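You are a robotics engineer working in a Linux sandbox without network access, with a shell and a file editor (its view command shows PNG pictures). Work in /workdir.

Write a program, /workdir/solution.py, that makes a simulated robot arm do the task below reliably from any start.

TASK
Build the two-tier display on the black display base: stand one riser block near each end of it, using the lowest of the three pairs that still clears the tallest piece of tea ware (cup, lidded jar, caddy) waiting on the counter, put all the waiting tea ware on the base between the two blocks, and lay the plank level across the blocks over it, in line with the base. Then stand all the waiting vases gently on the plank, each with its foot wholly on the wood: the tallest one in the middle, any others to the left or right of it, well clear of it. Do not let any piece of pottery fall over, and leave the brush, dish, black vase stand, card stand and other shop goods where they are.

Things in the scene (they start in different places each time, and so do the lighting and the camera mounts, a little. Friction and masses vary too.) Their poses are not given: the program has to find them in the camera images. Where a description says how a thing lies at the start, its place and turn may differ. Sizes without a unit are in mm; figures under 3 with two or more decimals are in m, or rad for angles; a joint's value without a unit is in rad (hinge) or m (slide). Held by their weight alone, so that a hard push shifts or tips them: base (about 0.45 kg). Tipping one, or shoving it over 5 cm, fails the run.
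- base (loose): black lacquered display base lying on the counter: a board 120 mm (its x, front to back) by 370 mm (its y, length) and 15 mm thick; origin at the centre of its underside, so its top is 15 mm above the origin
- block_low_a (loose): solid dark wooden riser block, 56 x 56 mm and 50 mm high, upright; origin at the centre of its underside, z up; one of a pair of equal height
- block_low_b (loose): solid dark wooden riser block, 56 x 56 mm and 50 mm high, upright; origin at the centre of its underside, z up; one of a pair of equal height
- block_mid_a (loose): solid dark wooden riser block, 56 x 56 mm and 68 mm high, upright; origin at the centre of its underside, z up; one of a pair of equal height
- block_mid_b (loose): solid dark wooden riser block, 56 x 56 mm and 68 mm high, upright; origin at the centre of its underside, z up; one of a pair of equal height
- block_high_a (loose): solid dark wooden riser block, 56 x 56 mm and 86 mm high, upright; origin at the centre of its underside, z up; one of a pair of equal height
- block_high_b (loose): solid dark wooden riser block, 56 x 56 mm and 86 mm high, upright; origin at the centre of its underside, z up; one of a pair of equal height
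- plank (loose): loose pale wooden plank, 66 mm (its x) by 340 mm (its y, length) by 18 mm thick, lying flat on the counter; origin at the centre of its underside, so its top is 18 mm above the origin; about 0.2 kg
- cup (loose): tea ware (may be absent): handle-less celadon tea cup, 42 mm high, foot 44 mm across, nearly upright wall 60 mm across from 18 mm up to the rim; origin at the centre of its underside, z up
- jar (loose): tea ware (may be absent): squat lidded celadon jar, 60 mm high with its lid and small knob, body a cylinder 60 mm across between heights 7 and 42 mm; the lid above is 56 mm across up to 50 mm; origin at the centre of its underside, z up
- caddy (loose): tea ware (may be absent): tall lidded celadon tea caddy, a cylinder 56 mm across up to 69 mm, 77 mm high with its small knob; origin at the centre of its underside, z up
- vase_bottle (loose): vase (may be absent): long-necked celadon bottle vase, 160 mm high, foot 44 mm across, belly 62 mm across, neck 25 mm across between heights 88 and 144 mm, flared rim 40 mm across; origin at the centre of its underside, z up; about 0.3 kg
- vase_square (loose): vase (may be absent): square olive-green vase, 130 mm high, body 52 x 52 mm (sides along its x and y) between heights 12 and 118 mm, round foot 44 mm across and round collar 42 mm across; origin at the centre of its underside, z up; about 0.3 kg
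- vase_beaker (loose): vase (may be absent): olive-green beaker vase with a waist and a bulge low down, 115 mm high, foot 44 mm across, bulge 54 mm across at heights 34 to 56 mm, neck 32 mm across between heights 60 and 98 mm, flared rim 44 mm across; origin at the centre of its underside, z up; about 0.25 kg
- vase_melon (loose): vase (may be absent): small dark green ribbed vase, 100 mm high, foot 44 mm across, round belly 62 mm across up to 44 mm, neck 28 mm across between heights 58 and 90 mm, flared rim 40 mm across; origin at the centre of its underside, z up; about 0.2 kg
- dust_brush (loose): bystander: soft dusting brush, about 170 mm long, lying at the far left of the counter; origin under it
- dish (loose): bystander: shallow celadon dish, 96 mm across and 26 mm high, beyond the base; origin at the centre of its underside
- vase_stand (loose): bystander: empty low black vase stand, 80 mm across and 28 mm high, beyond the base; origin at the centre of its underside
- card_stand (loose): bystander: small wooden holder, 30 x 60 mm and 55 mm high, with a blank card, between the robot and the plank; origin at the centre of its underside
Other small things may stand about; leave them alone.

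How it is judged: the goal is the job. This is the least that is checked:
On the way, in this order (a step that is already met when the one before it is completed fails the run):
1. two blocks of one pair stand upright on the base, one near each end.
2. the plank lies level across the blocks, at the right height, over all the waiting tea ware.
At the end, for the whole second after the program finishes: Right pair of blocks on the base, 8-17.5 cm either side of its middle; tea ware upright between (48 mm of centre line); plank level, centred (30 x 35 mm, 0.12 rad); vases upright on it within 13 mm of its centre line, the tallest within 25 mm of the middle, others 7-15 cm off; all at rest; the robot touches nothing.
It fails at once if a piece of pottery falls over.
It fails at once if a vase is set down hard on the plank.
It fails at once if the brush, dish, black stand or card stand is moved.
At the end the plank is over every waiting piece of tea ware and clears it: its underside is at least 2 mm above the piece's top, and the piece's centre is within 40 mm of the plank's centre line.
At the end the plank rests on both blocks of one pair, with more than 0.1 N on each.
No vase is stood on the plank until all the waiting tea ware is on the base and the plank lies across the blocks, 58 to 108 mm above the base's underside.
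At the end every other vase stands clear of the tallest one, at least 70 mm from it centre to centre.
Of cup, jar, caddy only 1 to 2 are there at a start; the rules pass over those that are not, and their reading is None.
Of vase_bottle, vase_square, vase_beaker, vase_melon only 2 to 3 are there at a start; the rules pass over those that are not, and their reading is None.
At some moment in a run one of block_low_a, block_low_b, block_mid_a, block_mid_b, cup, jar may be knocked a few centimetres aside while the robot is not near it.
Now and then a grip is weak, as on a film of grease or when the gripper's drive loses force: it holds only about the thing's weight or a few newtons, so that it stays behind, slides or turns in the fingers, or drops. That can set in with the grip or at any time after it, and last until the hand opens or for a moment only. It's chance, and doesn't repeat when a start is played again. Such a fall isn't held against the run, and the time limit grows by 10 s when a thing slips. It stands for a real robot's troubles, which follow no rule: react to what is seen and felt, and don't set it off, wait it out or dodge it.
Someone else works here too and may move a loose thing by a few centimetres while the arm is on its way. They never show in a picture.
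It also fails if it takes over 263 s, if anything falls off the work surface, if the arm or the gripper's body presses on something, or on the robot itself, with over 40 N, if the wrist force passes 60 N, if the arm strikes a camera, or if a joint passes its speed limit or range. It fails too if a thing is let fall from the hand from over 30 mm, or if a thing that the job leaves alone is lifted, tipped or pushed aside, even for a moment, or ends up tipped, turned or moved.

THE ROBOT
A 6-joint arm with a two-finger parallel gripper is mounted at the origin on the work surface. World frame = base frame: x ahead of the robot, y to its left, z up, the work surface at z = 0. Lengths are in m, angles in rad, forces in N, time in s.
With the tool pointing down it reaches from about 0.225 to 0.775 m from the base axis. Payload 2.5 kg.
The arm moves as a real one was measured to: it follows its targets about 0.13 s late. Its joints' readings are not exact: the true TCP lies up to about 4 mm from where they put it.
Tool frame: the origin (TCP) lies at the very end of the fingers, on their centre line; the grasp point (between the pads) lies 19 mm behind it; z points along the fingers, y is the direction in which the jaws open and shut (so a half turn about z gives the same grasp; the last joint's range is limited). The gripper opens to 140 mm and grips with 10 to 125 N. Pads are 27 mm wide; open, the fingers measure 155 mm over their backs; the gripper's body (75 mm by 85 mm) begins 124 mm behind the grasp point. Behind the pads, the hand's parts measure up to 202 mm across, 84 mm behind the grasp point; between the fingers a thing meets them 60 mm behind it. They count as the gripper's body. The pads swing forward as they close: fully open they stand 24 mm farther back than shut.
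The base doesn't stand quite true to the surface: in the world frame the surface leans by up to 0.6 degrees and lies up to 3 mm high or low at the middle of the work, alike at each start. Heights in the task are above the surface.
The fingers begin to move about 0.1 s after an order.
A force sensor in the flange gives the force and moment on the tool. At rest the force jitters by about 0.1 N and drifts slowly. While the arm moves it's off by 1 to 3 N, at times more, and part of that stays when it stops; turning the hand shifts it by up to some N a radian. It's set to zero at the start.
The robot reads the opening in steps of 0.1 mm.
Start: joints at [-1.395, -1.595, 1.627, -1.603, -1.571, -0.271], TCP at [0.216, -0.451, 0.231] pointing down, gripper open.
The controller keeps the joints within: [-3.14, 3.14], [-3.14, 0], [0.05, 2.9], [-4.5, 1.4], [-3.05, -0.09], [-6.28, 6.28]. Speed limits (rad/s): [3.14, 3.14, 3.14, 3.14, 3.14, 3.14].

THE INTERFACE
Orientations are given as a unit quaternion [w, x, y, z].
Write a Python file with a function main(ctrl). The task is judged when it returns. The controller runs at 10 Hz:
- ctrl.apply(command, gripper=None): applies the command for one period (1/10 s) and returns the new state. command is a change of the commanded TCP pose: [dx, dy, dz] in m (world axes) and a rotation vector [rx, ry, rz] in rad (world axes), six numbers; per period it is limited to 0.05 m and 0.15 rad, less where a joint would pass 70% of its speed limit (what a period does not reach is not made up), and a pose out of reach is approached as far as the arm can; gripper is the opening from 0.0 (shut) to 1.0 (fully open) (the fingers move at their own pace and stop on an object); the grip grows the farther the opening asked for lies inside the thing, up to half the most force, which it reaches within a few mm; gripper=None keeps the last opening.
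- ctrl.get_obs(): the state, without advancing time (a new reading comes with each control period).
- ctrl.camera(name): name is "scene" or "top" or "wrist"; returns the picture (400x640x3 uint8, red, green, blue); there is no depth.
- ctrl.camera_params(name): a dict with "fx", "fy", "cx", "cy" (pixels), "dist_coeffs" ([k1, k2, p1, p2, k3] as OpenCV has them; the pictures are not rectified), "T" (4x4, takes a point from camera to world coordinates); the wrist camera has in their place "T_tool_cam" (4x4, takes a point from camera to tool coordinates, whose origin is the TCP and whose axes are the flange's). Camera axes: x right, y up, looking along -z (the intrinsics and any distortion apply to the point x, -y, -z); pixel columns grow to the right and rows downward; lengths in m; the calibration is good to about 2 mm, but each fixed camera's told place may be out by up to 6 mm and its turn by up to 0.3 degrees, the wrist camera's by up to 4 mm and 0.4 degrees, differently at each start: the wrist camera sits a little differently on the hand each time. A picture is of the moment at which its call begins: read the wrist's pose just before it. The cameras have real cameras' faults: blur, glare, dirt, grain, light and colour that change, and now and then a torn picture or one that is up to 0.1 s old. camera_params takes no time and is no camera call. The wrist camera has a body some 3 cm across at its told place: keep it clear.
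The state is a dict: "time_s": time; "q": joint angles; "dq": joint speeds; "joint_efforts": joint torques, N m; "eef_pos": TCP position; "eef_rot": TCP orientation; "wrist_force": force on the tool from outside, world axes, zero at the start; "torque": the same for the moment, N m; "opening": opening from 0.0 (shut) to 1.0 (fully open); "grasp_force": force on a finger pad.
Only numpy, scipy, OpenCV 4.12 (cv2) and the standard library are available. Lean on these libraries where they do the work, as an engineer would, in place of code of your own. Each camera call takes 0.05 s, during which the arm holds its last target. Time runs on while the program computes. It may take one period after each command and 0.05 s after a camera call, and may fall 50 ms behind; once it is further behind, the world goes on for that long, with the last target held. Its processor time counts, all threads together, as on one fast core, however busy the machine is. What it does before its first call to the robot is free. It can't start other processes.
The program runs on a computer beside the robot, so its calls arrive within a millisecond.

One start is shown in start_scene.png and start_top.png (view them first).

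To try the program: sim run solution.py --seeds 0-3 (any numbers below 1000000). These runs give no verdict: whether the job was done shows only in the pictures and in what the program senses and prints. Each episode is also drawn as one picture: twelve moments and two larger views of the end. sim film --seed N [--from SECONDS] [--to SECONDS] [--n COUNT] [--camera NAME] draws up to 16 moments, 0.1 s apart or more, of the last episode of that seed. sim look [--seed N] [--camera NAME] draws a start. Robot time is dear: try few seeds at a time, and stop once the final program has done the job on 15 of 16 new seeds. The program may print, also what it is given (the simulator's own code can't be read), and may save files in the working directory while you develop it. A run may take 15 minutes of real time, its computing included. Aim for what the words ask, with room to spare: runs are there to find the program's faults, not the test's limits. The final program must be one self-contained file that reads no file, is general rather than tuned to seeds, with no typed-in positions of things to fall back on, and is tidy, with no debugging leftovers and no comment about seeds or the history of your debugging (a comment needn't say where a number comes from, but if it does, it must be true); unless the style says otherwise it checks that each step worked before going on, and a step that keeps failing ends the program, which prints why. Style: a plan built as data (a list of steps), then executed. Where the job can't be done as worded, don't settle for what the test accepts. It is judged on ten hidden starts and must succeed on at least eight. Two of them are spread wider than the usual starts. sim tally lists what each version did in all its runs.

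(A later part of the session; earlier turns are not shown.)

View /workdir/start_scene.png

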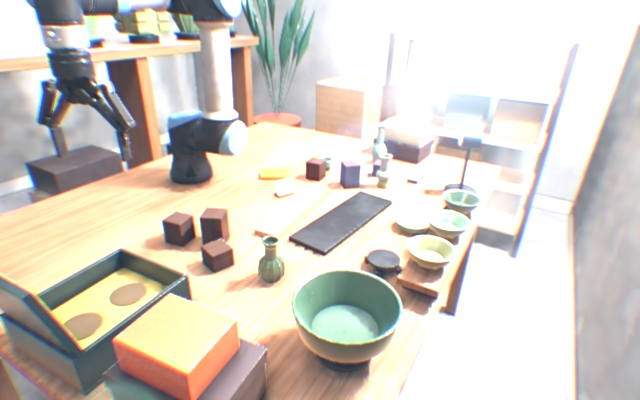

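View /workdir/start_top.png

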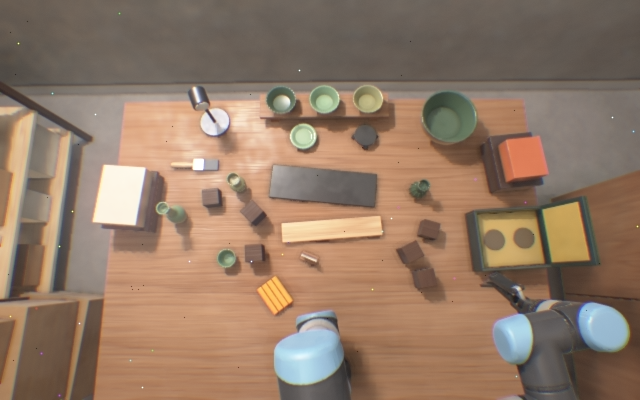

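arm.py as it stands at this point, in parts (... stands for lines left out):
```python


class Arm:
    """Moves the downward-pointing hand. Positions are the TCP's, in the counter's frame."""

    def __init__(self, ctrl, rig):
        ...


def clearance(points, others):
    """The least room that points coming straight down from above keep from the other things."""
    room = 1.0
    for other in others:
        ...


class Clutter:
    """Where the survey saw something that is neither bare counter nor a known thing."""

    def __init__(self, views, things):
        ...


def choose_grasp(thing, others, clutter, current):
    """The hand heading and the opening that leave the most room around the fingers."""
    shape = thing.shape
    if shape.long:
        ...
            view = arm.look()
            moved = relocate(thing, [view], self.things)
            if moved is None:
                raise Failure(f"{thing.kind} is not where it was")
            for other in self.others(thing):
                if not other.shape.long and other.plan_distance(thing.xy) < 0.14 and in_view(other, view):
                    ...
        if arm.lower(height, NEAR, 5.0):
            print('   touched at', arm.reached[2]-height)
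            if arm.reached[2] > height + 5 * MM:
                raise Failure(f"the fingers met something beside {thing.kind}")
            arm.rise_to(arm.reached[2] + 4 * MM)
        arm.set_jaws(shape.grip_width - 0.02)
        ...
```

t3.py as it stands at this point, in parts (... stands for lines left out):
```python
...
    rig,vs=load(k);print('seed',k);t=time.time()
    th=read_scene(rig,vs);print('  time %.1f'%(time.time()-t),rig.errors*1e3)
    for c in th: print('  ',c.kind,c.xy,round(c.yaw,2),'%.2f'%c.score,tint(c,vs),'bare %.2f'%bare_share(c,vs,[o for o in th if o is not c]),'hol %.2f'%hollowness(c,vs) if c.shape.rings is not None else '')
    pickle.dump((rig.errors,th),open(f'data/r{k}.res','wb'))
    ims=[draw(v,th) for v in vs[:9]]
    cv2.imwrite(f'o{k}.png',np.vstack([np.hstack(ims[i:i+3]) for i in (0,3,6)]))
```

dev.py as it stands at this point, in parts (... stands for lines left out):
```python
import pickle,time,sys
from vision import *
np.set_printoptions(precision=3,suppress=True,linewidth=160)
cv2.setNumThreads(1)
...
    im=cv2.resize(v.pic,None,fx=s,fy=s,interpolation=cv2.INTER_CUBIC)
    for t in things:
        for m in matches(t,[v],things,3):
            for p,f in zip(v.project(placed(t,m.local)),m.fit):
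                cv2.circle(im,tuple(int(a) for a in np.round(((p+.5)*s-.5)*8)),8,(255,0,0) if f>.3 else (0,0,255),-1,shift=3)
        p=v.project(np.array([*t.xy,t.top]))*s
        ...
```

```bash
cd /workdir; mkdir -p old; mv vision.py arm.py old/; cat > solution.py <<'E'
"""Builds the two-tier display: riser blocks, tea ware, plank, vases.

The wrist camera surveys the counter, and the things' known shapes are fitted to the edges in its
pictures. From what is found a plan is made: a list of steps, each naming a thing and its place.
The executor always works on the first step that is not met, so a disturbed step is done again.
"""
from collections import Counter
from dataclasses import dataclass, replace
from functools import cached_property, lru_cache

import cv2
import numpy as np
from scipy.optimize import least_squares
from scipy.spatial.transform import Rotation

MM = 1e-3
UP = np.array([0.0, 0.0, 1.0])


class Failure(Exception):
    """Something did not work; the message says what."""


def turn(yaw):
    c, s = np.cos(yaw), np.sin(yaw)
    return np.array([[c, -s, 0.0], [s, c, 0.0], [0.0, 0.0, 1.0]])


def turned(xy, yaw):
    return np.asarray(xy) @ turn(yaw)[:2, :2].T


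def wrap(angle, period):
    return (angle + period / 2) % period - period / 2


def bearing(xy):
    return np.arctan2(xy[1], xy[0])


def circle(count, start=0.0):
    angles = start + np.arange(count) * 2 * np.pi / count
    return np.c_[np.cos(angles), np.sin(angles)]


# ---------------------------------------------------------------- the things

class Shape:
    """A solid made of a box and/or a turned profile. Arguments in mm, attributes in m.

    grip: (height of the fingertips, width between the pads) when it is held;
    box: (x size, y size, bottom, top); profile: (height, diameter) pairs;
    face: height of a lid's edge; mouth: inner diameter of an open rim.
    """

    def __init__(self, colour, height, grip, box=None, profile=None, face=None, mouth=0):
        self.colour = colour
        self.height = height * MM
        self.face = (face or height) * MM
        self.mouth_radius = mouth * MM / 2
        self.grip_height, self.grip_width = np.array(grip) * MM
        self.half = self.span = self.rings = None
        if profile:
            z, across = np.array(profile, float).T
            levels = np.union1d(z, np.arange(z[0], z[-1], 8.0))
            self.rings = np.c_[levels, np.interp(levels, z, across) / 2] * MM
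        if box:
            self.half, self.span = np.array(box[:2]) * MM / 2, np.array(box[2:]) * MM
        self.radius = self.half.min() if box else self.rings[:, 1].max()
        self.long = bool(box) and box[0] != box[1]
        self.symmetry = 0.0 if not box else np.pi if self.long else np.pi / 2


SHAPES = {
    "base": Shape("black", 15, (0, 120), box=(120, 370, 0, 15)),
    "plank": Shape("pale", 18, (3, 66), box=(66, 340, 0, 18)),
    "block_low": Shape("brown", 50, (23, 56), box=(56, 56, 0, 50)),
    "block_mid": Shape("brown", 68, (32, 56), box=(56, 56, 0, 68)),
    "block_high": Shape("brown", 86, (46, 56), box=(56, 56, 0, 86)),
    "cup": Shape("green", 42, (18, 60), mouth=52, profile=[(0, 44), (18, 57), (42, 60)]),
    "jar": Shape("green", 60, (18, 60), face=48, profile=[(0, 48), (7, 60), (42, 60), (48, 56)]),
    "caddy": Shape("green", 77, (32, 56), face=68, profile=[(0, 54), (4, 56), (68, 56)]),
    "vase_bottle": Shape("green", 160, (116, 40), mouth=31, profile=[
        (0, 44), (15, 53), (38, 61), (58, 56), (76, 38), (88, 25), (144, 25), (160, 40)]),
    "vase_square": Shape("green", 130, (80, 52), mouth=31, box=(52, 52, 12, 118), profile=[
        (118, 42), (130, 42)]),
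    "vase_beaker": Shape("green", 115, (72, 44), mouth=34, profile=[
        (0, 44), (24, 36), (34, 50), (45, 54), (56, 46), (60, 32), (98, 32), (115, 44)]),
    "vase_melon": Shape("green", 100, (67, 40), mouth=30, profile=[
        (0, 42), (14, 53), (28, 58), (44, 52), (58, 28), (90, 28), (100, 40)]),
}
BLOCKS = ("block_low", "block_mid", "block_high")
TEA_WARE = ("cup", "jar", "caddy")
VASES = ("vase_bottle", "vase_square", "vase_beaker", "vase_melon")
POTTERY = TEA_WARE + VASES


@dataclass(eq=False)
class Thing:
    """Where a thing is believed to be, in the counter's frame."""
    kind: str
    xy: np.ndarray
    yaw: float = 0.0
    level: float = 0.0  # height of its underside above the counter
    score: float = 0.0  # how well its outline last matched the pictures, 0 to 1
    missing: bool = False  # it has to be looked for before this place is trusted

    @property
    def shape(self):
        return SHAPES[self.kind]

    @property
    def top(self):
        return self.level + self.shape.height

    def local(self, xy):
        return turned(xy - self.xy, -self.yaw)

    def world(self, xy):
        return self.xy + turned(xy, self.yaw)

    def placed(self, points):
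        return points @ turn(self.yaw).T + [*self.xy, self.level]

    def ring(self, radius, height):
        return self.placed(np.c_[radius * circle(12), np.full(12, height)])

    def plan_distance(self, xy):
        """Distance from its footprint, negative inside."""
        shape, local = self.shape, self.local(xy)
        if shape.half is None:
            return np.linalg.norm(local, axis=-1) - shape.radius
        out = np.abs(local) - shape.half
        return np.linalg.norm(np.maximum(out, 0), axis=-1) + np.minimum(out.max(axis=-1), 0)

    def overlaps(self, other, slack=8 * MM):
        return self.top > other.level + MM and other.top > self.level + MM and (
            self.plan_distance(other.xy) < other.shape.radius - slack
            or other.plan_distance(self.xy) < self.shape.radius - slack)

    def take_pose(self, other):
        self.yaw += wrap(other.yaw - self.yaw, self.shape.symmetry or 2 * np.pi)
        self.xy, self.level, self.score, self.missing = other.xy, other.level, other.score, False


def box_edges(half, span, eye):
    """Points and directions on the edges of a box that an eye above it sees."""
    corners = np.array([[1, -1], [1, 1], [-1, 1], [-1, -1]]) * half
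    facing = [eye[0] > half[0], eye[1] > half[1], eye[0] < -half[0], eye[1] < -half[1]]
    bottom, top = span
    edges = []
    for i in range(4):
        a, b = corners[i], corners[(i + 1) % 4]
        edges.append(((*a, top), (*b, top)))
        if facing[i]:
            edges.append(((*a, bottom), (*b, bottom)))
        if facing[i] != facing[i - 1] and top - bottom > 0.03:
            edges.append(((*a, bottom), (*a, top)))
    points, tangents = [], []
    for a, b in np.array(edges):
        length = np.linalg.norm(b - a)
        count = 3 if a[2] != b[2] else int(5 + length / 0.03)
        points.append(a + np.outer((np.arange(count) + 1) / (count + 1), b - a))
        tangents.append(np.tile((b - a) / length, (count, 1)))
    return np.vstack(points), np.vstack(tangents)


def turned_edges(rings, eye):
    """Points and directions on the rim and the silhouette of a turned profile."""
    radial = circle(24, bearing(eye))
    # Cast from the eye onto the ground each ring stays a circle; the silhouette bounds their union.
    scale = eye[2] / (eye[2] - rings[:, 0])
    centres, radii = np.outer(1 - scale, eye[:2]), rings[:, 1] * scale
    cast = centres[:, None] + radii[:, None, None] * radial
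    outermost = (radii - np.linalg.norm(cast[:, :, None] - centres, axis=-1)).max(axis=-1) < 0.3 * MM
    ring, at = np.nonzero(outermost[:-1])
    spaced = np.unique(np.round(cast[ring, at] / 0.006) @ [1, 1000], return_index=True)[1]
    ring, at = np.r_[ring[spaced], np.full(24, -1)], np.r_[at[spaced], np.arange(24)]
    points = np.c_[rings[ring, 1, None] * radial[at], rings[ring, 0]]
    return points, np.c_[-radial[at, 1], radial[at, 0], np.zeros(len(at))]


def outline(shape, eye):
    parts = []
    if shape.half is not None:
        parts.append(box_edges(shape.half, shape.span, eye))
    if shape.rings is not None:
        parts.append(turned_edges(shape.rings[-1:] if parts else shape.rings, eye))
    if shape.mouth_radius:
        parts.append(turned_edges(np.array([[shape.height, shape.mouth_radius]]), eye))
    return np.vstack([p for p, _ in parts]), np.vstack([t for _, t in parts])


def hidden(points, eye, others):
    """Which points lie behind one of the other things."""
    result = np.zeros(len(points), bool)
    for other in others:
        shape = other.shape
        if shape.half is None:
            heights, radii = (shape.rings[::-2] + [other.level, 0]).T
        else:
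            heights = other.level + np.linspace(shape.height, 0, 2 if shape.long else 6)
        along = (heights[:, None] - points[:, 2]) / (eye[2] - points[:, 2])
        rays = points[:, :2] + along[..., None] * (eye[:2] - points[:, :2])
        if shape.half is None:
            inside = np.linalg.norm(rays - other.xy, axis=-1) < radii[:, None] + 3 * MM
        else:
            inside = (np.abs(other.local(rays)) < shape.half + 3 * MM).all(axis=-1)
        result |= (inside & (along > 0.005)).any(axis=0)
    return result


# ---------------------------------------------------------------- the hand's shape

FULL_OPENING = 0.140


def setback(opening):
    """How far the fingertips stand behind the TCP, taking the fingers to swing on 100 mm links."""
    return 0.1 * (1 - np.sqrt(1 - (opening / 0.2 - 0.05) ** 2))


def hand_parts(opening):
    """Convex pieces of the hand in the tool frame, each the eight corners of two rectangles."""
    gap, tip = opening / 2 / MM, setback(opening) / MM
    sections = [  # (half depth, inner y, outer y, distance behind the TCP) at either end, in mm
        ((13.5, gap, gap + 8, tip), (13.5, gap, gap + 8, tip + 65)),
        ((14, gap, gap + 10, tip + 42), (22, gap, gap + 31, tip + 66)),
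        ((22, gap - 2, gap + 31, tip + 66), (22, gap - 8, gap + 33, tip + 84)),
        ((20, gap - 8, gap + 33, tip + 84), (20, 8, 64, 165)),
        ((37.5, 0, 42.5, 150), (37.5, 0, 42.5, 190))]
    return MM * np.array([
        [(sign * x, side * y, -z) for x, inner, outer, z in ends for sign in (-1, 1) for y in (inner, outer)]
        for ends in sections for side in (-1, 1)])


def hand_points(opening):
    """Points all over the hand relative to its fingertips, with z up and the jaws along y."""
    parts = hand_parts(opening).reshape(-1, 2, 2, 2, 3)
    for axis, count in ((1, 5), (2, 3), (3, 3)):
        parts = np.linspace(parts.take(0, axis), parts.take(1, axis), count, axis=axis)
    return parts.reshape(-1, 3) * [1, 1, -1] - setback(opening) * UP


def pad_edges():
    """Tool-frame points and directions on the outline of the fully open pads."""
    front, inner, outer, tip = 13.2, 70.0, 77.2, -24.0
    lines = MM * np.array([
        ((-10, inner, tip), (10, inner, tip)), ((front, inner + 2, tip), (front, outer - 2, tip)),
        ((front, outer, tip - 4), (front, outer, tip - 40)), ((-front, inner, tip - 4), (-front, inner, tip - 40))])
    lines = np.vstack([lines, lines * [1, -1, 1]])
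    along = lines[:, 1] - lines[:, 0]
    along /= np.linalg.norm(along, axis=1, keepdims=True)
    return np.linspace(lines[:, 0], lines[:, 1], 8).reshape(-1, 3), np.tile(along, (8, 1))


# ---------------------------------------------------------------- pictures

WIDTH, HEIGHT = 640, 400
EDGE_CONTRAST = 0.045  # log-colour slope per pixel that counts as a clear edge
OPPONENT = np.array([[1 / 3, 1 / 3, 1 / 3], [-2, 2, 0], [0, 2, -2]])  # RGB to lightness, greenness, yellowness


class Rig:
    """The wrist camera's model and the counter's plane, both refined from pictures."""

    def __init__(self, params):
        self.K = np.array([[params["fx"], 0, params["cx"]], [0, params["fy"], params["cy"]], [0, 0, 1]])
        self.maps = cv2.initUndistortRectifyMap(
            self.K, np.asarray(params["dist_coeffs"]), None, self.K, (WIDTH, HEIGHT), cv2.CV_32FC1)
        self.told_mount = np.asarray(params["T_tool_cam"]) @ np.diag([1.0, -1.0, -1.0, 1.0])
        self.adjust(np.zeros(9))

    def adjust(self, errors):
        """errors: the mount's shift (3) and turn (3), the counter's height 0.5 m ahead (1) and its slopes (2)."""
        self.errors = errors
        self.mount = self.told_mount.copy()
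        self.mount[:3, 3] += errors[:3]
        self.mount[:3, :3] = Rotation.from_rotvec(errors[3:6]).as_matrix() @ self.mount[:3, :3]
        self.counter = np.eye(4)
        self.counter[:3, :3] = Rotation.from_rotvec([errors[8], -errors[7], 0]).as_matrix()
        self.counter[2, 3] = errors[6] - 0.5 * errors[7]

    def project(self, tool_points):
        h = (tool_points - self.mount[:3, 3]) @ self.mount[:3, :3] @ self.K.T
        return h[:, :2] / h[:, 2:]


class View:
    """One wrist picture, rectified. Points given to it are in the counter's frame."""

    def __init__(self, rig, picture, tool, opening):
        self.rig, self.tool = rig, tool
        self.aim()
        mask = np.pad(np.ones((HEIGHT - 2, WIDTH - 2), np.uint8), 1)
        for part in hand_parts(opening):
            cv2.fillConvexPoly(mask, cv2.convexHull(rig.project(part).astype(np.int32)), 0)
        self.clear = cv2.erode(mask, np.ones((11, 11), np.uint8)).astype(np.float32)
        flat = cv2.remap(cv2.medianBlur(picture, 3), *rig.maps, cv2.INTER_LINEAR, borderMode=cv2.BORDER_REPLICATE)
        smooth = cv2.GaussianBlur(flat.astype(np.float32), (0, 0), 1.0)
        self.colour = cv2.transform(cv2.log(smooth + 1 + 0.2 * float(np.median(smooth[:240:4, ::4]))), OPPONENT)
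        self.washed_out = smooth[..., 0] > 248
        self.edges = edge_field(self.colour, 1.0)

    def aim(self):
        pose = np.linalg.inv(self.rig.counter) @ self.tool @ self.rig.mount
        self.eye = pose[:3, 3]
        self.P = self.rig.K @ np.linalg.inv(pose)[:3]

    @cached_property
    def tint(self):
        """The colours less the counter's, which fills most of any picture. Washed-out pixels get its hue."""
        colours, clear = self.colour[::4, ::4], self.clear[::4, ::4] > 0
        sound = clear & ~self.washed_out[::4, ::4]
        wood = np.median(colours[clear], axis=0)
        if sound.sum() > 0.45 * clear.sum():
            wood[1:] = np.median(colours[sound], axis=0)[1:]
        tint = self.colour - wood
        tint[self.washed_out, 1:] = 0
        return tint

    @cached_property
    def glaze(self):
        """From 1 where the picture is as green as pottery to -0.3 where it is not."""
        _, green, yellow = cv2.split(self.tint)
        return np.clip(np.minimum(green - 0.18, yellow + 0.75 * green) / 0.1, -0.3, 1) * self.clear

    def project(self, points):
        h = points @ self.P[:, :3].T + self.P[:, 3]
        return h[..., :2] / np.maximum(h[..., 2:], MM)

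    def shows(self, points, others=()):
        shown = sample(self.clear, self.project(points)[None])[0] > 0.99
        return shown & ~hidden(points, self.eye, others) if shown.any() else shown

    def plan(self, image, corner, size, cell, height):
        """The image as a map of the level plane at this height."""
        to_counter = np.array([[cell, 0, corner[0]], [0, cell, corner[1]], [0, 0, height], [0, 0, 1]])
        return cv2.warpPerspective(image, self.P @ to_counter, size, flags=cv2.INTER_LINEAR | cv2.WARP_INVERSE_MAP,
                                   borderMode=cv2.BORDER_REPLICATE)

    def cover(self, things):
        """A mask of the things' silhouettes."""
        mask = np.zeros((HEIGHT, WIDTH), np.uint8)
        for thing in things:
            shape, pieces = thing.shape, []
            if shape.half is not None:
                pieces.append(thing.placed(np.array(
                    [(*(shape.half * (x, y)), z) for x in (-1, 1) for y in (-1, 1) for z in shape.span])))
            if shape.rings is not None:
                rings = np.array([thing.ring(radius, z) for z, radius in shape.rings])
                pieces += list(np.concatenate([rings[:-1], rings[1:]], axis=1))
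            for piece in pieces:
                corners = np.round(self.project(piece).clip(-3000, 3000)).astype(np.int32)
                cv2.fillConvexPoly(mask, cv2.convexHull(corners), 1)
        return mask


def sample(image, pixels):
    return cv2.remap(image, np.ascontiguousarray(pixels, np.float32), None, cv2.INTER_LINEAR)


def edge_field(colour, pixel_size):
    """Per pixel, the squared colour slope as a vector at twice the angle of the edge's normal."""
    scale, total = 1 / (8 * pixel_size * EDGE_CONTRAST), np.ones((1, 3))
    gx, gy = cv2.Sobel(colour, cv2.CV_32F, 1, 0, scale=scale), cv2.Sobel(colour, cv2.CV_32F, 0, 1, scale=scale)
    return cv2.merge([cv2.transform(gx * gx - gy * gy, total), cv2.transform(2 * gx * gy, total)])


def doubled(normals):
    x, y = normals[..., 0], normals[..., 1]
    return np.stack([x * x - y * y, 2 * x * y], axis=-1)


def slope_across(field, pixels, normals):
    return np.sqrt(np.maximum((sample(field, pixels) * doubled(normals)).sum(axis=-1), 0))


def find_edges(field, pixels, normals, reach):
    """Looks along each normal for the nearest strong edge: (its place, its strength, how well it fits)."""
    steps = np.arange(-reach - 1, reach + 2.0)
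    slope = slope_across(field, pixels[:, None] + steps[:, None] * normals[:, None], normals[:, None])
    before, here, after = slope[:, :-2], slope[:, 1:-1], slope[:, 2:]
    offset = steps[1:-1] + np.clip((after - before) / np.maximum(2 * (2 * here - before - after), 1e-6), -1, 1)
    strength = np.where((here >= before) & (here > after), here ** 2 / (here ** 2 + 0.5), 0)
    pick = np.arange(len(pixels)), np.argmax(strength * np.exp(-0.5 * (offset / (0.6 * reach)) ** 2), axis=1)
    offset, strength = offset[pick], strength[pick]
    return pixels + offset[:, None] * normals, strength, strength * np.exp(-0.5 * (offset / 1.6) ** 2)


# ---------------------------------------------------------------- fitting shapes to pictures

@dataclass
class Match:
    """The visible outline points of one thing in one view, and the picture edges found for them."""
    view: View
    share: float
    local: np.ndarray
    normal: np.ndarray
    found: np.ndarray
    weight: np.ndarray
    fit: np.ndarray

    def residual(self, points):
        return ((self.view.project(points) - self.found) * self.normal).sum(axis=1)


def match(thing, view, others, reach):
    half_frame = np.array([WIDTH, HEIGHT]) / 2
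    off_centre = np.abs(view.project(np.array([*thing.xy, thing.top])) - half_frame)
    if np.any(off_centre > half_frame + (170 if thing.shape.long else 20)):
        return None
    local, tangents = outline(thing.shape, (view.eye - [*thing.xy, thing.level]) @ turn(thing.yaw))
    points = thing.placed(local)
    pixels = view.project(points)
    along = view.project(thing.placed(local + MM * tangents)) - pixels
    length = np.linalg.norm(along, axis=1)
    keep = view.shows(points, others) & (length > 0.1)
    if keep.sum() < 8:
        return None
    normals = along[keep, ::-1] * [1, -1] / length[keep, None]
    return Match(view, keep.mean(), local[keep], normals, *find_edges(view.edges, pixels[keep], normals, reach))


def matches(thing, views, others, reach):
    near = [o for o in others if o is not thing and o.top > thing.level + MM
            and (thing.shape.long or o.plan_distance(thing.xy) < 0.13)]
    return [m for m in (match(thing, view, near, reach) for view in views) if m]


def refine(thing, views, others):
    """Slides and turns the thing until its outline lies on the pictures' edges, and scores it."""
    lever = 0.05
    for reach in (6, 4, 3):
        found = matches(thing, views, others, reach)
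        if not found:
            thing.score = 0.0
            return thing
        errors, slopes = [], []
        for m in found:
            points = thing.placed(m.local)
            swing = np.cross(UP, points - [*thing.xy, 0]) / lever * bool(thing.shape.symmetry)
            errors.append(m.residual(points))
            slopes.append([m.residual(points + MM * d) - errors[-1] for d in (*np.eye(3)[:2], swing)])
        r, J, step = np.concatenate(errors), np.hstack(slopes).T, np.zeros(3)
        weight = np.concatenate([m.weight for m in found])
        for spread in (reach, reach / 2, 1.5):
            w = weight / (1 + ((r + J @ step) / spread) ** 2) ** 2
            step = -np.linalg.solve(J.T @ (w[:, None] * J) + 0.1 * np.eye(3), J.T @ (w * r))
        thing.xy, thing.yaw = thing.xy + MM * step[:2], thing.yaw + MM * step[2] / lever
    fit = np.concatenate([m.fit for m in found])
    thing.score = fit.sum() / (len(fit) + 6)
    return thing


@lru_cache(maxsize=None)
def template(kind, yaw, cell):
    """The two planes of the edge field that a thing's top face leaves in a map at its height."""
    shape = SHAPES[kind]
    if shape.half is None:
        radii = [r for r in (shape.rings[-1, 1], shape.mouth_radius) if r]
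        points, normals = np.vstack([circle(64) * r for r in radii]), np.tile(circle(64), (len(radii), 1))
    else:
        normals = np.repeat(circle(4), 60, axis=0)
        points = (normals + normals[:, ::-1] * np.tile(np.linspace(-0.9, 0.9, 60), 4)[:, None]) * shape.half
        points, normals = turned(points, yaw), turned(normals, yaw)
    cells = np.round(points / cell).astype(int)
    pad = np.abs(cells).max(axis=0)
    kernel = np.zeros((2 * pad[1] + 1, 2 * pad[0] + 1, 2), np.float32)
    np.add.at(kernel, tuple((cells + pad).T[::-1]), doubled(normals) / len(points))
    return cv2.split(kernel)


def candidates(kind, level, views, low, high, count):
    """The likeliest poses for a thing of this kind with its centre between two corners."""
    shape = SHAPES[kind]
    cell, margin = (4 * MM, 0.19) if shape.long else (2.5 * MM, 0.045)
    corner = np.asarray(low) - margin
    size = tuple(int(n) for n in (np.asarray(high) + margin - corner) / cell)
    height = level + (shape.face if shape.half is None else shape.span[1])
    total, seen = np.zeros((*size[::-1], 2), np.float32), np.full(size[::-1], 0.5, np.float32)
    for view in views:
        shown = view.plan(view.clear, corner, size, cell, height)
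        field = edge_field(view.plan(view.colour, corner, size, cell, height), 0.6 * cell / MM)
        total += field * (shown / (1 + cv2.magnitude(*cv2.split(field))))[..., None]
        seen += shown
    planes = cv2.split(total / seen[..., None])
    yaws = np.arange(0, shape.symmetry, np.pi / (90 if shape.long else 20)) if shape.symmetry else [0.0]
    pad = int(margin / cell)
    scores = np.array([sum(cv2.filter2D(plane, -1, kernel, borderType=cv2.BORDER_CONSTANT)
                           for plane, kernel in zip(planes, template(kind, yaw, cell)))[pad:-pad, pad:-pad]
                       for yaw in yaws])
    best = scores.max(axis=0)
    rows, cols = np.nonzero((best >= cv2.dilate(best, np.ones((9, 9)))) & (best > 0.05))
    order = np.argsort(-best[rows, cols])[:count]
    return [Thing(kind, corner + (np.array([c, r]) + pad) * cell, yaws[scores[:, r, c].argmax()], level)
            for r, c in zip(rows[order], cols[order])]


def calibrate(rig, views, things):
    """Bundle adjustment of the camera's mount, the counter's plane and the things' poses.

    The open pads, which show in every view, tie the camera to the hand.
    """
    pads, along = pad_edges()
    pixels = rig.project(pads)
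    normals = (rig.project(pads + MM * along) - pixels)[:, ::-1] * [1, -1]
    normals /= np.linalg.norm(normals, axis=1, keepdims=True)
    field = np.mean([view.edges for view in views], axis=0)
    shifts = np.mgrid[-14:15, -14:15].reshape(2, -1).T
    shift = shifts[slope_across(field, pixels + shifts[:, None], normals).sum(axis=1).argmax()]
    pads_found, pads_weight, _ = find_edges(field, pixels + shift, normals, 4)
    found = [matches(thing, views, things, 4) for thing in things]
    spread, yaw_unit = np.array([2.5 * MM] * 3 + [0.004] * 3 + [3 * MM, 0.007, 0.007]), 0.02

    def adopt(x):
        rig.adjust(x[:9] * spread)
        for view in views:
            view.aim()
        for thing, pose in zip(things, x[9:].reshape(-1, 3)):
            thing.xy, thing.yaw = pose[:2] * MM, pose[2] * yaw_unit * bool(thing.shape.symmetry)

    def residuals(x):
        adopt(x)
        return np.concatenate(
            [0.7 * x[:9], pads_weight * ((rig.project(pads) - pads_found) * normals).sum(axis=1)]
            + [m.weight * m.residual(thing.placed(m.local)) for thing, its in zip(things, found) for m in its])

    start = np.concatenate([rig.errors / spread] + [[*t.xy / MM, t.yaw / yaw_unit] for t in things])
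    owner = np.repeat(np.arange(-1, len(things)), [9 + len(pads)] + [sum(len(m.local) for m in its) for its in found])
    pattern = np.c_[np.ones((len(owner), 9)), owner[:, None] == np.repeat(np.arange(len(things)), 3)]
    adopt(least_squares(residuals, start, loss="soft_l1", f_scale=0.7, jac_sparsity=pattern, max_nfev=8).x)


# ---------------------------------------------------------------- recognising things

WORK_AREA = (0.1, -0.68), (0.78, 0.68)
FAINT, SEEN, SURE = 0.22, 0.28, 0.42  # outline scores


def tints_at(points, views, others=()):
    """For each view that shows some of the points, their tints."""
    found = [sample(view.tint, view.project(points)[None])[0][view.shows(points, others)] for view in views]
    return [tints for tints in found if len(tints)]


def has_its_colour(thing, views):
    shape = thing.shape
    radius = 0.6 * shape.radius if shape.rings is None else 0.87 * shape.rings[-1, 1]
    tints = tints_at(thing.ring(radius, shape.face), views)
    if not tints:
        return False
    light, green, yellow = np.median(np.vstack(tints), axis=0)
    return {"green": green > 0.15 and -0.9 * green < yellow < green,
            "brown": green < 0.3 and yellow < -0.04 and light < 0.25,
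            "black": green > 0.1 and yellow < -0.15,
            "pale": light > 0 and green < 0.35}[shape.colour]


def stands_free(thing, views, others):
    """Whether the ground close around it is mostly bare counter, as it is not for a patch of a bowl or a box."""
    tints = tints_at(thing.ring(thing.shape.radius + 0.016, 0.0), views, [thing, *others])
    return bool(tints) and np.mean(np.linalg.norm(np.vstack(tints)[:, 1:], axis=1) < 0.22) > 0.5


def inner_shade(thing, views):
    """How dark it is within the top edge: a cup's inside is partly in shade, a lid is not."""
    shades = []
    for view in views:
        inside, rim = (tints_at(thing.ring(radius, 0.046), [view]) for radius in (0.018, 0.026))
        if inside and rim and len(inside[0]) >= 10:
            shades.append(np.median(rim[0][:, 0]) - 1.5 * np.percentile(inside[0][:, 0], 15))
    return np.median(shades) if shades else 0.0


def fits(kind, level, views, others, low, high, count):
    """Refined candidates that have the right colour and collide with no other thing, best first."""
    found = [refine(c, views, others) for c in candidates(kind, level, views, low, high, count)
             if not any(c.overlaps(o) for o in others) and has_its_colour(c, views)]
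    return sorted((t for t in found if not any(t.overlaps(o) for o in others)), key=lambda t: -t.score)


def identify(site, views, others, reach):
    """Tries each kind of the site's family near it. Returns the best, or None, and its lead over the next."""
    views = [view for view in views if match(site, view, (), 3)]
    trials = [t for kind in (BLOCKS if site.kind in BLOCKS else POTTERY)
              for t in fits(kind, 0.0, views, others, site.xy - reach, site.xy + reach, 3)[:1]]
    if not trials:
        return None, 0.0
    merit = np.array([t.score for t in trials])
    if site.kind in POTTERY:
        green = np.array([sum(view.glaze[view.cover([t]) > 0].sum() for view in views) for t in trials])
        merit += 0.3 * green / max(green.max(), 1.0)
    best = trials[merit.argmax()]
    if best.kind in ("cup", "jar"):  # their outlines are too alike to tell them apart
        kind = "cup" if inner_shade(best, views) > 0.15 else "jar"
        return replace(refine(replace(best, kind=kind), views, others), score=best.score), 0.0
    return best, merit.max() - np.sort(np.r_[0.0, merit])[-2]


def read_scene(rig, views):
    """The things on the counter, base and plank first, and those of them that need a closer look."""
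    things, doubtful = [], []
    for kind in ("base", "plank"):
        found = fits(kind, 0.0, views, things, *WORK_AREA, 4)
        if not found or found[0].score < SEEN:
            raise Failure(f"the {kind} is not to be seen")
        things.append(replace(found[0], yaw=wrap(found[0].yaw, np.pi)))
    calibrate(rig, views, things)
    for family, count in ((BLOCKS, 14), (POTTERY, 7)):
        sites = [site for kind in family for site in fits(kind, 0.0, views, things, *WORK_AREA, count)]
        for site in sorted(sites, key=lambda t: -t.score):
            if site.score < FAINT or not 0.2 < np.linalg.norm(site.xy) < 0.78 or any(map(site.overlaps, things)):
                continue
            thing, lead = identify(site, views, things, 0.03)
            if thing and thing.score > FAINT and stands_free(thing, views, things):
                things.append(thing)
                if thing.score < 0.36 or lead < 0.07:
                    doubtful.append(thing)
    calibrate(rig, views, [t for t in things if t.score > 0.36 or t.shape.long])
    return things, doubtful


def check_stock(things):
    count = Counter(t.kind for t in things)
    if not (all(count[kind] == 2 for kind in BLOCKS) and all(count[kind] <= 1 for kind in POTTERY)
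            and 1 <= sum(count[kind] for kind in TEA_WARE) <= 2 and 2 <= sum(count[kind] for kind in VASES) <= 3):
        raise Failure(f"the things seen do not add up: {dict(count)}")


def can_rest(thing, others):
    """Whether the counter or a board lies under it at its level, or for a plank a block."""
    return thing.level < MM or any(
        abs(o.top - thing.level) < MM and (thing.plan_distance(o.xy) < 0.02 if o.kind in BLOCKS
                                           else o.plan_distance(thing.xy) < 0.01) for o in others)


def sighting(thing, views, others, reach=0.09, levels=None):
    """The thing as the views show it, where it was or nearby, or None."""
    best = refine(replace(thing), views, others)
    if best.score > SURE + 0.03 and levels is None:
        return best
    if levels is not None or best.score < SURE and not has_its_colour(best, views):
        best.score = 0.0
    if levels is None:
        levels = {thing.level, 0.0} if thing.level < 0.02 else {thing.level}
    found = [t for level in levels for t in fits(thing.kind, level, views, others, thing.xy - reach, thing.xy + reach, 5)
             if can_rest(t, others) and t.score > best.score + 0.06]
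    best = max(found, key=lambda t: t.score, default=best)
    return best if best.score > SEEN else None


# ---------------------------------------------------------------- keeping clear

class Clutter:
    """Where the survey saw something that is neither bare counter nor a known thing."""

    def __init__(self, views, things):
        self.maps = []
        for view in views:
            _, green, yellow = cv2.split(view.tint)
            judged = view.clear * (1 - cv2.dilate(view.cover(things), np.ones((7, 7), np.uint8))) * ~view.washed_out
            self.maps.append((view, cv2.merge([(np.hypot(green, yellow) > 0.2) * judged, judged])))

    def share(self, points):
        """The share of the points that most views see against such a thing."""
        odd, judged = sum(sample(image, view.project(points)[None])[0] for view, image in self.maps).T
        return np.mean(np.clip(2.5 * odd / (judged + 0.2) - 1.2, 0, 1))


def clearance(points, others):
    """The least room that points coming straight down from above keep from the other things."""
    room = 1.0
    for other in others:
        gap = other.plan_distance(points[:, :2])
        if other.shape.half is None:
            z, radius = other.shape.rings.T
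            widest_above = np.maximum.accumulate(radius[::-1])[::-1]
            gap += other.shape.radius - np.interp(points[:, 2] - other.level - 5 * MM, z, widest_above)
        room = min(room, np.maximum(gap, points[:, 2] - other.top).min())
    return room


def heading_near(yaw, xy, current):
    """Of the two hand headings that give this grasp, the nearer one that keeps the camera away from the arm."""
    options = bearing(xy) + wrap(yaw - bearing(xy), np.pi) + np.array([-np.pi, 0, np.pi])
    return min((y for y in options if abs(y - bearing(xy)) < 2.15), key=lambda y: abs(y - current))


def choose_grasp(thing, others, clutter, current):
    """The hand heading and the opening that leave the most room around the fingers."""
    shape = thing.shape
    turns = [np.pi / 2] if shape.long else np.arange(0, np.pi - 0.01, shape.symmetry or np.pi / 12)
    others = [o for o in others if o.plan_distance(thing.xy) < 0.13 and o.top > thing.level + MM]
    tips = [*thing.xy, thing.level + shape.grip_height - 4 * MM]
    options = []
    for margin in (0.012, 0.009, 0.006):
        opening = shape.grip_width + 2 * margin
        hand = hand_points(opening)
        for yaw in (heading_near(thing.yaw + t, thing.xy, current) for t in turns):
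            points = hand @ turn(yaw).T + tips
            room = clearance(points, others)
            merit = (min(room, margin) + 0.2 * min(room, 0.02) - 0.001 * abs(yaw - current)
                     - 0.03 * clutter.share(points[hand[:, 2] < 0.07]))
            options.append((merit, yaw, opening))
    return max(options)[1:]


def tallest_under(others, path, yaws, footprint, margin):
    """The top of the tallest thing near a footprint that is carried, turning, along a path."""
    spots = np.vstack([np.linspace(a, b, 25) for a, b in zip(path, path[1:])])
    swept = np.vstack([spot + turned(footprint, yaw) for spot, yaw in zip(spots, np.linspace(*yaws, len(spots)))])
    return max((o.top for o in others if o.plan_distance(swept).min() < margin), default=0.0)


# ---------------------------------------------------------------- the arm

PERIOD = 0.1
FAST, CARRY, FEEL, TOUCH = 0.40, 0.25, 0.025, 0.007  # speeds, m/s


class Arm:
    """Moves the downward-pointing hand. Positions are the TCP's, in the counter's frame."""

    def __init__(self, ctrl, rig):
        self.ctrl, self.rig = ctrl, rig
        self.state = ctrl.get_obs()
        self.target = self.tool
        self.yaw = bearing(self.target[:, 0])
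        self.jaws = FULL_OPENING

    @property
    def tool(self):
        pose = np.eye(4)
        pose[:3, :3] = Rotation.from_quat(self.state["eef_rot"], scalar_first=True).as_matrix()
        pose[:3, 3] = self.state["eef_pos"]
        return pose

    @property
    def position(self):
        return np.linalg.solve(self.rig.counter, self.target[:, 3])[:3]

    @property
    def reached(self):
        return np.linalg.solve(self.rig.counter, self.tool[:, 3])[:3]

    @property
    def opening(self):
        return self.state["opening"] * FULL_OPENING

    @property
    def force(self):
        return np.asarray(self.state["wrist_force"])

    def tick(self, position=None):
        target = self.target.copy()
        if position is not None:
            target[:3, :3] = turn(self.yaw) @ np.diag([1.0, -1.0, -1.0])
            target[:, 3] = self.rig.counter @ [*position, 1]
        spin = Rotation.from_matrix(target[:3, :3] @ self.target[:3, :3].T).as_rotvec()
        self.state = self.ctrl.apply(np.r_[(target - self.target)[:3, 3], spin], gripper=self.jaws / FULL_OPENING)
        self.target = target

    def move(self, goal, yaw=None, speed=FAST, watch=lambda: None):
        """A smooth straight move; watch is called after each period."""
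        start, first, last = self.position, self.yaw, self.yaw if yaw is None else yaw
        distance = np.linalg.norm(goal - start)
        speed = min(speed, 1.5 * np.linalg.norm(start[:2] + goal[:2]) / 2)
        seconds = max(np.pi / 2 * distance / speed, np.sqrt(1.5 * distance / speed), 1.2 * abs(last - first))
        for phase in np.linspace(0, np.pi, int(np.ceil(seconds / PERIOD)) + 1)[1:]:
            done = (1 - np.cos(phase)) / 2
            self.yaw = first + done * (last - first)
            self.tick(start + done * (goal - start))
            watch()

    def move_z(self, height, speed=FAST):
        self.move([*self.position[:2], height], speed=speed)

    def settle(self):
        for _ in range(15):
            tool, opening = self.tool, self.opening
            self.tick()
            if np.abs(self.tool - tool).max() < 0.6 * MM and abs(self.opening - opening) < 0.5 * MM:
                return

    def arrive(self):
        """Settles in free air, and makes up for motion that the controller has cut short."""
        self.settle()
        if np.abs(self.target - self.tool).max() > 3 * MM:
            goal, yaw = self.position, self.yaw
            self.target = self.tool
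            self.yaw += wrap(bearing(self.target[:, 0]) - yaw, 2 * np.pi)
            self.move(goal, yaw, 0.1)
            self.settle()
            self.target = self.tool

    def lower(self, height, speed, limit):
        """Goes straight down to a height. Stops and returns True if the upward force grows by the limit."""
        here, pushes = self.position, [self.force[2]]
        heights = np.arange(here[2], height, -speed * PERIOD)[1:]
        for z in (*heights, *[min(height, here[2])] * 3):
            self.tick([*here[:2], z])
            if self.force[2] - np.median(pushes[-12:]) > limit:
                self.tick([*here[:2], self.reached[2] + 0.2 * MM])
                self.settle()
                return True
            pushes.append(self.force[2])
        return False

    def set_jaws(self, opening, speed):
        steps = int(abs(opening - self.opening) / (speed * PERIOD)) + 1
        for self.jaws in np.linspace(self.opening, opening, steps + 1)[1:]:
            self.tick()
        self.settle()

    def look(self):
        self.settle()
        self.state = self.ctrl.get_obs()
        return View(self.rig, self.ctrl.camera("wrist"), self.tool, self.opening)


@dataclass
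class Hold:
    """A thing in the hand."""
    thing: Thing
    origin: Thing  # where it was taken from
    offset: np.ndarray  # its centre in the hand's frame
    twist: float  # its turn relative to the hand
    hang: float  # how far below the TCP its underside was when it was gripped
    marks: Match | None = None  # its edges in the picture taken then
    slide: float = 0.0  # how far it has slid down since

    def follow(self, arm):
        thing = self.thing
        thing.xy, thing.yaw = arm.reached[:2] + turned(self.offset, arm.yaw), arm.yaw + self.twist
        thing.level = arm.reached[2] - self.hang - self.slide

    def measure_slide(self, view):
        """Finds the drop that best explains where the marked edges show now."""
        marks = self.marks
        if marks is None:
            return
        drops = np.arange(0, 0.05, 2 * MM)
        pixels = marks.view.project(self.origin.placed(marks.local) - drops[:, None, None] * UP)
        slope = slope_across(view.edges, marks.found + pixels - pixels[0], marks.normal)
        agreement = (slope ** 2 / (slope ** 2 + 0.5)) @ marks.weight
        self.slide = drops[agreement.argmax()] if agreement.max() > 1.4 * agreement[:2].max() else 0.0


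# ---------------------------------------------------------------- the plan

BLOCK_SPOT, TEA_SPOT, VASE_SPOT = 0.124, 0.042, 0.108  # distances from the display's middle


@dataclass(eq=False)
class Step:
    """Put a thing on the centre line of a guide, this far along it, with its underside at this level."""
    thing: Thing
    guide: Thing
    along: float
    level: float

    def __str__(self):
        return f"{self.thing.kind} to {self.along / MM:+.0f} mm along the {self.guide.kind}"

    @property
    def goal(self):
        return Thing(self.thing.kind, self.guide.world([0, self.along]), self.guide.yaw, self.level)

    @property
    def met(self):
        thing = self.thing
        across, along = np.abs(self.guide.local(thing.xy) - [0, self.along])
        in_line = not thing.shape.long or abs(wrap(thing.yaw - self.guide.yaw, np.pi)) < 0.05
        return not thing.missing and abs(thing.level - self.level) < MM and across < 0.007 and along < 0.012 and in_line


def make_plan(base, plank, things):
    def right_to_left(kinds):
        return sorted((t for t in things if t.kind in kinds), key=lambda t: base.local(t.xy)[1])

    tea, vases = right_to_left(TEA_WARE), right_to_left(VASES)
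    pair = next(kind for kind in BLOCKS if SHAPES[kind].height >= max(t.shape.height for t in tea) + 2 * MM)
    tallest = max(vases, key=lambda t: t.shape.height)
    vases.remove(tallest)
    tea_sides = (-1, 1) if len(tea) == 2 else (0,)
    vase_sides = (-1, 1) if len(vases) == 2 else (np.sign(base.local(vases[0].xy)[1]),)
    bridge = base.top + SHAPES[pair].height
    shelf = bridge + plank.shape.height
    return [
        *(Step(block, base, side * BLOCK_SPOT, base.top) for block, side in zip(right_to_left([pair]), (-1, 1))),
        *(Step(piece, base, side * TEA_SPOT, base.top) for piece, side in zip(tea, tea_sides)),
        Step(plank, base, 0.0, bridge),
        Step(tallest, plank, 0.0, shelf),
        *(Step(vase, plank, side * VASE_SPOT, shelf) for vase, side in zip(vases, vase_sides))]


# ---------------------------------------------------------------- carrying it out

SURVEY = [  # the hand's bearing (degrees), its distance from the robot's axis, its turn from that bearing (degrees)
    (-52, 0.56, 0), (-42, 0.42, 0), (-37, 0.62, 0), (-22, 0.40, 0), (-20, 0.60, 0), (0, 0.56, 0), (20, 0.60, 0),
    (36, 0.63, 0), (52, 0.58, 0), (48, 0.42, 0), (32, 0.48, 20), (18, 0.38, 40), (0, 0.54, 90)]
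SURVEY_HEIGHT = 0.25
BYSTANDER_HEIGHT = 0.06  # loads always pass above this
HEADROOM = 0.02  # between a load and what it passes over
FIRM_GRIP = 35.0  # N
TRIES = 5


class Builder:
    """Surveys the counter, moves things, and keeps track of where they are."""

    def __init__(self, ctrl):
        self.rig = Rig(ctrl.camera_params("wrist"))
        self.arm = Arm(ctrl, self.rig)
        self.things, self.homes = [], {}
        self.base = self.plank = self.clutter = self.hold = None

    def others(self, thing):
        return [o for o in self.things if o is not thing]

    # -- moving about

    def travel(self, xy, yaw, height):
        """Takes the empty hand, opening it, over everything in its way to a place above xy."""
        arm = self.arm
        over = max(tallest_under(self.things, [arm.position[:2], xy], (0, 0), [(0, 0)], 0.115) + HEADROOM, 0.13)
        if arm.position[2] < over - MM:
            arm.move_z(over)
        arm.jaws = FULL_OPENING
        arm.move([*xy, max(over, height)], yaw)
        arm.arrive()

    def look_from(self, xy, yaw, height):
        self.travel(xy * np.clip(np.linalg.norm(xy), 0.28, 0.72) / np.linalg.norm(xy), yaw, height)
        return self.arm.look()

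    def stereo(self, xy, height):
        """Two views of a place, from either side of it."""
        yaw = bearing(xy)
        spots = sorted((xy + turned([-0.02, side], yaw) for side in (-0.08, 0.08)),
                       key=lambda spot: np.linalg.norm(spot - self.arm.position[:2]))
        return [self.look_from(spot, yaw, height) for spot in spots]

    def sweep(self, order=1):
        return [self.look_from(turned([distance, 0], np.radians(angle)), np.radians(angle + twist), SURVEY_HEIGHT)
                for angle, distance, twist in SURVEY[::order]]

    # -- finding things

    def survey(self, order):
        self.things = []
        views = self.sweep(order)
        self.things, doubtful = read_scene(self.rig, views)
        self.base, self.plank = self.things[:2]
        surveyed = list(self.things)
        while doubtful:
            site = min(doubtful, key=lambda t: np.linalg.norm(t.xy - self.arm.position[:2]))
            doubtful.remove(site)
            close = self.stereo(site.xy, site.top + 0.10)
            self.things.remove(site)
            settled = [t for t in self.things if t not in doubtful]
            thing, _ = identify(site, close, settled, 0.08)
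            if thing and thing.score > 0.33 and stands_free(thing, close, self.things):
                self.things.append(thing)
        self.clutter = Clutter(views, surveyed)
        self.homes = {thing: replace(thing) for thing in self.things}
        check_stock(self.things)

    def see(self, thing, views, **search):
        """Updates a thing from the views. Returns how far it has moved, or None if they do not show it."""
        found = sighting(thing, views, self.others(thing), **search)
        if found is None:
            return None
        before = replace(thing)
        thing.take_pose(found)
        moved = np.linalg.norm(thing.xy - before.xy)
        if thing is self.base and moved > 0.008:
            for rider in self.others(thing):
                if rider.level > MM and not (self.hold and rider is self.hold.thing):
                    rider.xy, rider.yaw = thing.world(before.local(rider.xy)), rider.yaw + thing.yaw - before.yaw
        return moved

    def notice(self, view, busy):
        """Updates any small thing, bar the one being handled, that the view clearly shows to have moved."""
        moved = False
        for thing in self.others(busy):
            shown = matches(thing, [view], self.things, 3)
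            if not thing.shape.long and shown and shown[0].share > 0.75:
                found = sighting(thing, [view], self.others(thing))
                if found and found.score > 0.36 and np.linalg.norm(found.xy - thing.xy) > 0.012:
                    thing.take_pose(found)
                    moved = True
        return moved

    def search(self, thing):
        """Looks for a missing thing on every surface it can have come to rest on, first nearby, then everywhere."""
        supports = [o for o in self.others(thing) if o.shape.long or thing.shape.long and o.level > MM]
        levels = {0.0} | {o.top for o in supports if o.kind not in POTTERY and o.top < thing.level + 0.01}
        if self.see(thing, self.stereo(thing.xy, thing.level + 0.22), reach=0.14, levels=levels) is None:
            if self.see(thing, self.sweep(), reach=0.4, levels=levels) is None:
                raise Failure(f"{thing.kind} is not to be found standing anywhere")

    def review(self, placed):
        """Looks over the display. What should show there and does not is marked missing."""
        base = self.base
        yaw = heading_near(base.yaw + np.pi / 2, base.xy, self.arm.yaw)
        view = self.look_from(base.xy + turned([0.04, 0], yaw), yaw, 0.27)
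        bridged = self.plank.level > base.top + MM
        self.see(base, [view])
        for thing in sorted(self.others(base), key=lambda t: t.level):
            shown = matches(thing, [view], self.things, 3)
            on_top = thing.level >= self.plank.level if bridged else thing.level > MM
            if thing is placed or on_top and (not bridged or shown and shown[0].share > 0.75):
                thing.missing = self.see(thing, [view]) is None

    # -- handling

    def approach(self, thing):
        """Brings the open fingers to just above the thing, sighting it twice on the way."""
        arm, shape = self.arm, thing.shape
        for _ in range(4):
            yaw, _ = choose_grasp(thing, self.others(thing), self.clutter, arm.yaw)
            self.travel(thing.xy, yaw, 0.24 if shape.long else thing.top + 0.07)
            view = arm.look()
            moved = self.see(thing, [view])
            if moved is None:
                break
            self.notice(view, thing)
            if moved > 0.010:
                continue
            yaw, arm.jaws = choose_grasp(thing, self.others(thing), self.clutter, arm.yaw)
            arm.move([*thing.xy, arm.position[2]], yaw)
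            arm.settle()
            arm.move_z(thing.top + (0.05 if shape.long else 0.014), CARRY)
            view = arm.look()
            moved = self.see(thing, [view])
            if moved is not None and moved < 0.006 and not self.notice(view, thing):
                yaw += wrap(thing.yaw - yaw, np.pi / 2) * bool(shape.symmetry)
                arm.move([*thing.xy, thing.top + 0.010], yaw, CARRY)
                arm.settle()
                return
        thing.missing = True
        raise Failure(f"{thing.kind} is not where it was")

    def descend_around(self, thing):
        """Lowers the open fingers to gripping height. For a plank on the counter that is found by touch."""
        arm, shape = self.arm, thing.shape
        tips = setback(arm.opening)
        height = thing.level + shape.grip_height - setback(shape.grip_width)
        if shape.long and thing.level < MM:
            blocked = arm.lower(0.011 - tips, FEEL, 5.0)
            if not blocked:
                arm.lower(-0.006 - tips, TOUCH, 3.0)
                arm.move_z(height + arm.reached[2] + tips, 0.05)
        else:
            blocked = arm.lower(height + 0.005 * shape.long, FEEL, 5.0)
        if blocked:
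            arm.move_z(thing.top + 0.03, 0.1)
            raise Failure(f"the fingers met something beside {thing.kind}")

    def pick(self, thing):
        arm, width = self.arm, thing.shape.grip_width
        self.approach(thing)
        self.descend_around(thing)
        ajar = arm.jaws
        arm.set_jaws(width - 0.02, 0.07)
        if arm.state["grasp_force"] < FIRM_GRIP and arm.opening > width - 0.01:
            arm.set_jaws(ajar, 0.07)
            arm.set_jaws(width - 0.02, 0.07)
        if not width - 0.010 < arm.opening < width + 0.006:
            arm.set_jaws(ajar, 0.07)
            arm.move_z(thing.top + 0.03, 0.1)
            raise Failure(f"the fingers did not close properly on {thing.kind}")
        offset = turned(thing.xy - arm.reached[:2], -arm.yaw) * [1, 0]
        twist = thing.yaw - arm.yaw - wrap(thing.yaw - arm.yaw, np.pi / 2)
        hold = self.hold = Hold(thing, replace(thing), offset, twist, arm.reached[2] - thing.level)
        hold.marks = match(hold.origin, arm.look(), (), 5)
        arm.move_z(arm.position[2] + 0.014, 0.06)
        self.check_hold(arm.look())
        if hold.slide > 0.005:
            raise Failure(f"{thing.kind} slides in the fingers")

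    def check_hold(self, view=None):
        arm, hold = self.arm, self.hold
        if arm.opening < arm.jaws + 0.003:
            self.hold, hold.thing.missing = None, True
            hold.thing.level = max(hold.thing.level, hold.origin.level)
            raise Failure(f"{hold.thing.kind} slipped out of the hand")
        if view is not None:
            hold.measure_slide(view)
        hold.follow(arm)

    def carry(self, goal, yaw):
        """Takes the held thing, as low as is safe, to hang above its goal. Returns the view from there."""
        arm, hold = self.arm, self.hold
        half = (0.17, 0.045) if hold.thing.shape.long else (0.034, 0.042)
        footprint = np.mgrid[-1:1:11j, -1:1:3j].reshape(2, -1).T * half
        start, end = arm.position[:2], goal.xy - turned(hold.offset, yaw)
        routes = [[start, end], [start, end - turned([0.13, 0], self.base.yaw), end]]
        tops = [tallest_under(self.others(hold.thing), route, (arm.yaw, yaw), footprint, 0.022) for route in routes]
        detour = int(tops[1] < tops[0] - 0.05)
        height = max(tops[detour], goal.level, BYSTANDER_HEIGHT) + HEADROOM + hold.hang
        arm.move([*start, height], speed=CARRY, watch=self.check_hold)
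        self.check_hold(arm.look())
        arm.move([*start, height + hold.slide], speed=CARRY, watch=self.check_hold)
        route, free = routes[detour], arm.force

        def watch():
            self.check_hold()
            if np.linalg.norm(arm.force - free) > 15:
                arm.move(arm.reached + 0.01 * UP, speed=0.1)
                raise Failure(f"{hold.thing.kind} struck something")

        for spot, heading in zip(route[1:], np.linspace(arm.yaw, yaw, len(route))[1:]):
            arm.move([*spot, height + hold.slide], heading, CARRY, watch)
        arm.arrive()
        view = arm.look()
        self.check_hold(view)
        return view

    def set_down(self, level):
        """Lowers the held thing until it is felt to stand, lets go, and lifts the hand clear."""
        arm, hold = self.arm, self.hold
        thing, contact = hold.thing, level + hold.hang
        arm.settle()
        self.check_hold()
        speed = FEEL / 2 if thing.kind in VASES else FEEL
        landed = (arm.lower(contact + hold.slide + 0.005, speed, 4.0) or arm.lower(contact - 0.005, TOUCH, 2.0)
                  or arm.state["grasp_force"] > FIRM_GRIP and arm.lower(contact - 0.02, TOUCH, 2.0))
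        self.check_hold()
        if not landed:
            print(f"  no contact felt under {thing.kind}")
        self.hold, thing.level = None, level
        arm.set_jaws(thing.shape.grip_width + 0.016, 0.05)
        arm.move_z(thing.top + HEADROOM, 0.15)

    def put(self, goal):
        """Puts the held thing down at a free place."""
        arm, hold = self.arm, self.hold
        if np.linalg.norm(hold.thing.xy - goal.xy) > 0.01:
            yaw = heading_near(goal.yaw - hold.twist, goal.xy, arm.yaw)
            self.carry(goal, yaw)
        self.set_down(goal.level)

    def place(self, step, earlier):
        """Puts the held thing in its place in the display, with the jaws across it and the camera at its outer side."""
        arm, hold = self.arm, self.hold
        yaw = heading_near(step.guide.yaw + np.pi / 2, step.goal.xy, np.sign(step.along) * np.pi / 2 or arm.yaw)
        view = self.carry(step.goal, yaw)
        if self.see(step.guide, [view]) is None:
            arm.move_z(arm.position[2] + 0.05, CARRY)
            if self.see(step.guide, [arm.look()]) is None:
                raise Failure(f"the {step.guide.kind} is not where it was")
        self.notice(view, step.thing)
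        goal = step.goal
        if not all(s.met for s in earlier) or any(goal.overlaps(o, -3 * MM) for o in self.others(step.thing)):
            raise Failure("something in the display has moved")
        yaw += wrap(goal.yaw + np.pi / 2 - yaw, np.pi)
        spot = goal.xy - turned(hold.offset, yaw)
        arm.move([*spot, arm.position[2]], yaw, 0.1, self.check_hold)
        arm.move([*spot, goal.level + hold.hang + hold.slide + 0.014], yaw, 0.12, self.check_hold)
        self.set_down(goal.level)

    # -- the executor

    def attempt(self, plan, index):
        """One try at a step: finds the thing, takes off what was built above it, moves it, and checks."""
        step = plan[index]
        thing = step.thing
        if thing.missing:
            self.search(thing)
            if step.met:
                return
        for later in reversed(plan[index + 1:]):
            if later.level > step.level and later.thing.level > self.base.top + MM:
                self.pick(later.thing)
                self.put(self.homes[later.thing])
        self.pick(thing)
        self.place(step, plan[:index])
        self.review(thing)

    def execute(self, plan):
        tries, why = Counter(), {}
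        while (index := next((i for i, step in enumerate(plan) if not step.met), None)) is not None:
            step = plan[index]
            if tries[step] == TRIES:
                raise Failure(f"{step} keeps failing: {why.get(step, 'it does not end up in its place')}")
            tries[step] += 1
            print(f"{self.arm.state['time_s']:5.1f} s: {step}")
            try:
                self.attempt(plan, index)
            except Failure as failure:
                why[step] = failure
                print(f"  {failure}")
                self.put_back()

    def put_back(self):
        try:
            if self.hold:
                self.put(self.hold.origin)
        except Failure as failure:
            if self.hold:
                raise
            print(f"  {failure}")

    def take_stock(self):
        for order in (1, -1):
            try:
                return self.survey(order)
            except Failure as failure:
                print(f"  {failure}; surveying again")
        return self.survey(1)


def main(ctrl):
    cv2.setNumThreads(1)
    builder = Builder(ctrl)
    try:
        builder.take_stock()
        print("found:", ", ".join(thing.kind for thing in builder.things if thing.kind in POTTERY))
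        builder.execute(make_plan(builder.base, builder.plank, builder.things))
    except Failure as failure:
        print(f"stopped: {failure}")
    else:
        print("the display is built")
E
sed -i 's/from vision import/from solution import/; s/placed(t,m.local)/t.placed(m.local)/' dev.py
cat > t3.py <<'E'
from dev import *
for k in map(int,sys.argv[1:]):
    rig,vs=load(k);vs=vs[:13];t=time.time()
    th,db=read_scene(rig,vs);print('seed',k,'time %.1f'%(time.time()-t),rig.errors*1e3)
    try: check_stock(th)
    except Failure as e: print('  !!!',e)
    print('  blocks',' '.join('%s%.2f%s'%(c.kind[6:],c.score,'?(%.2f %.2f)'%tuple(c.xy)*(c in db)) for c in th if c.kind in BLOCKS))
    for c in th:
        if c.kind in POTTERY: print('  ',c.kind,c.xy,'%.2f'%c.score,'?'*(c in db),'shade %.2f'%inner_shade(c,vs) if c.kind in TEA_WARE else '')
    pickle.dump((rig.errors,th),open(f'data/r{k}.res','wb'))
    ims=[draw(v,th) for v in vs[:9]]
    cv2.imwrite(f'o{k}.png',np.vstack([np.hstack(ims[i:i+3]) for i in (0,3,6)]))
E
export OMP_NUM_THREADS=1 OPENBLAS_NUM_THREADS=1; python3 t3.py 0 1 2 3 4 5 6 7 8 9 10 11 101 104 107 111
```

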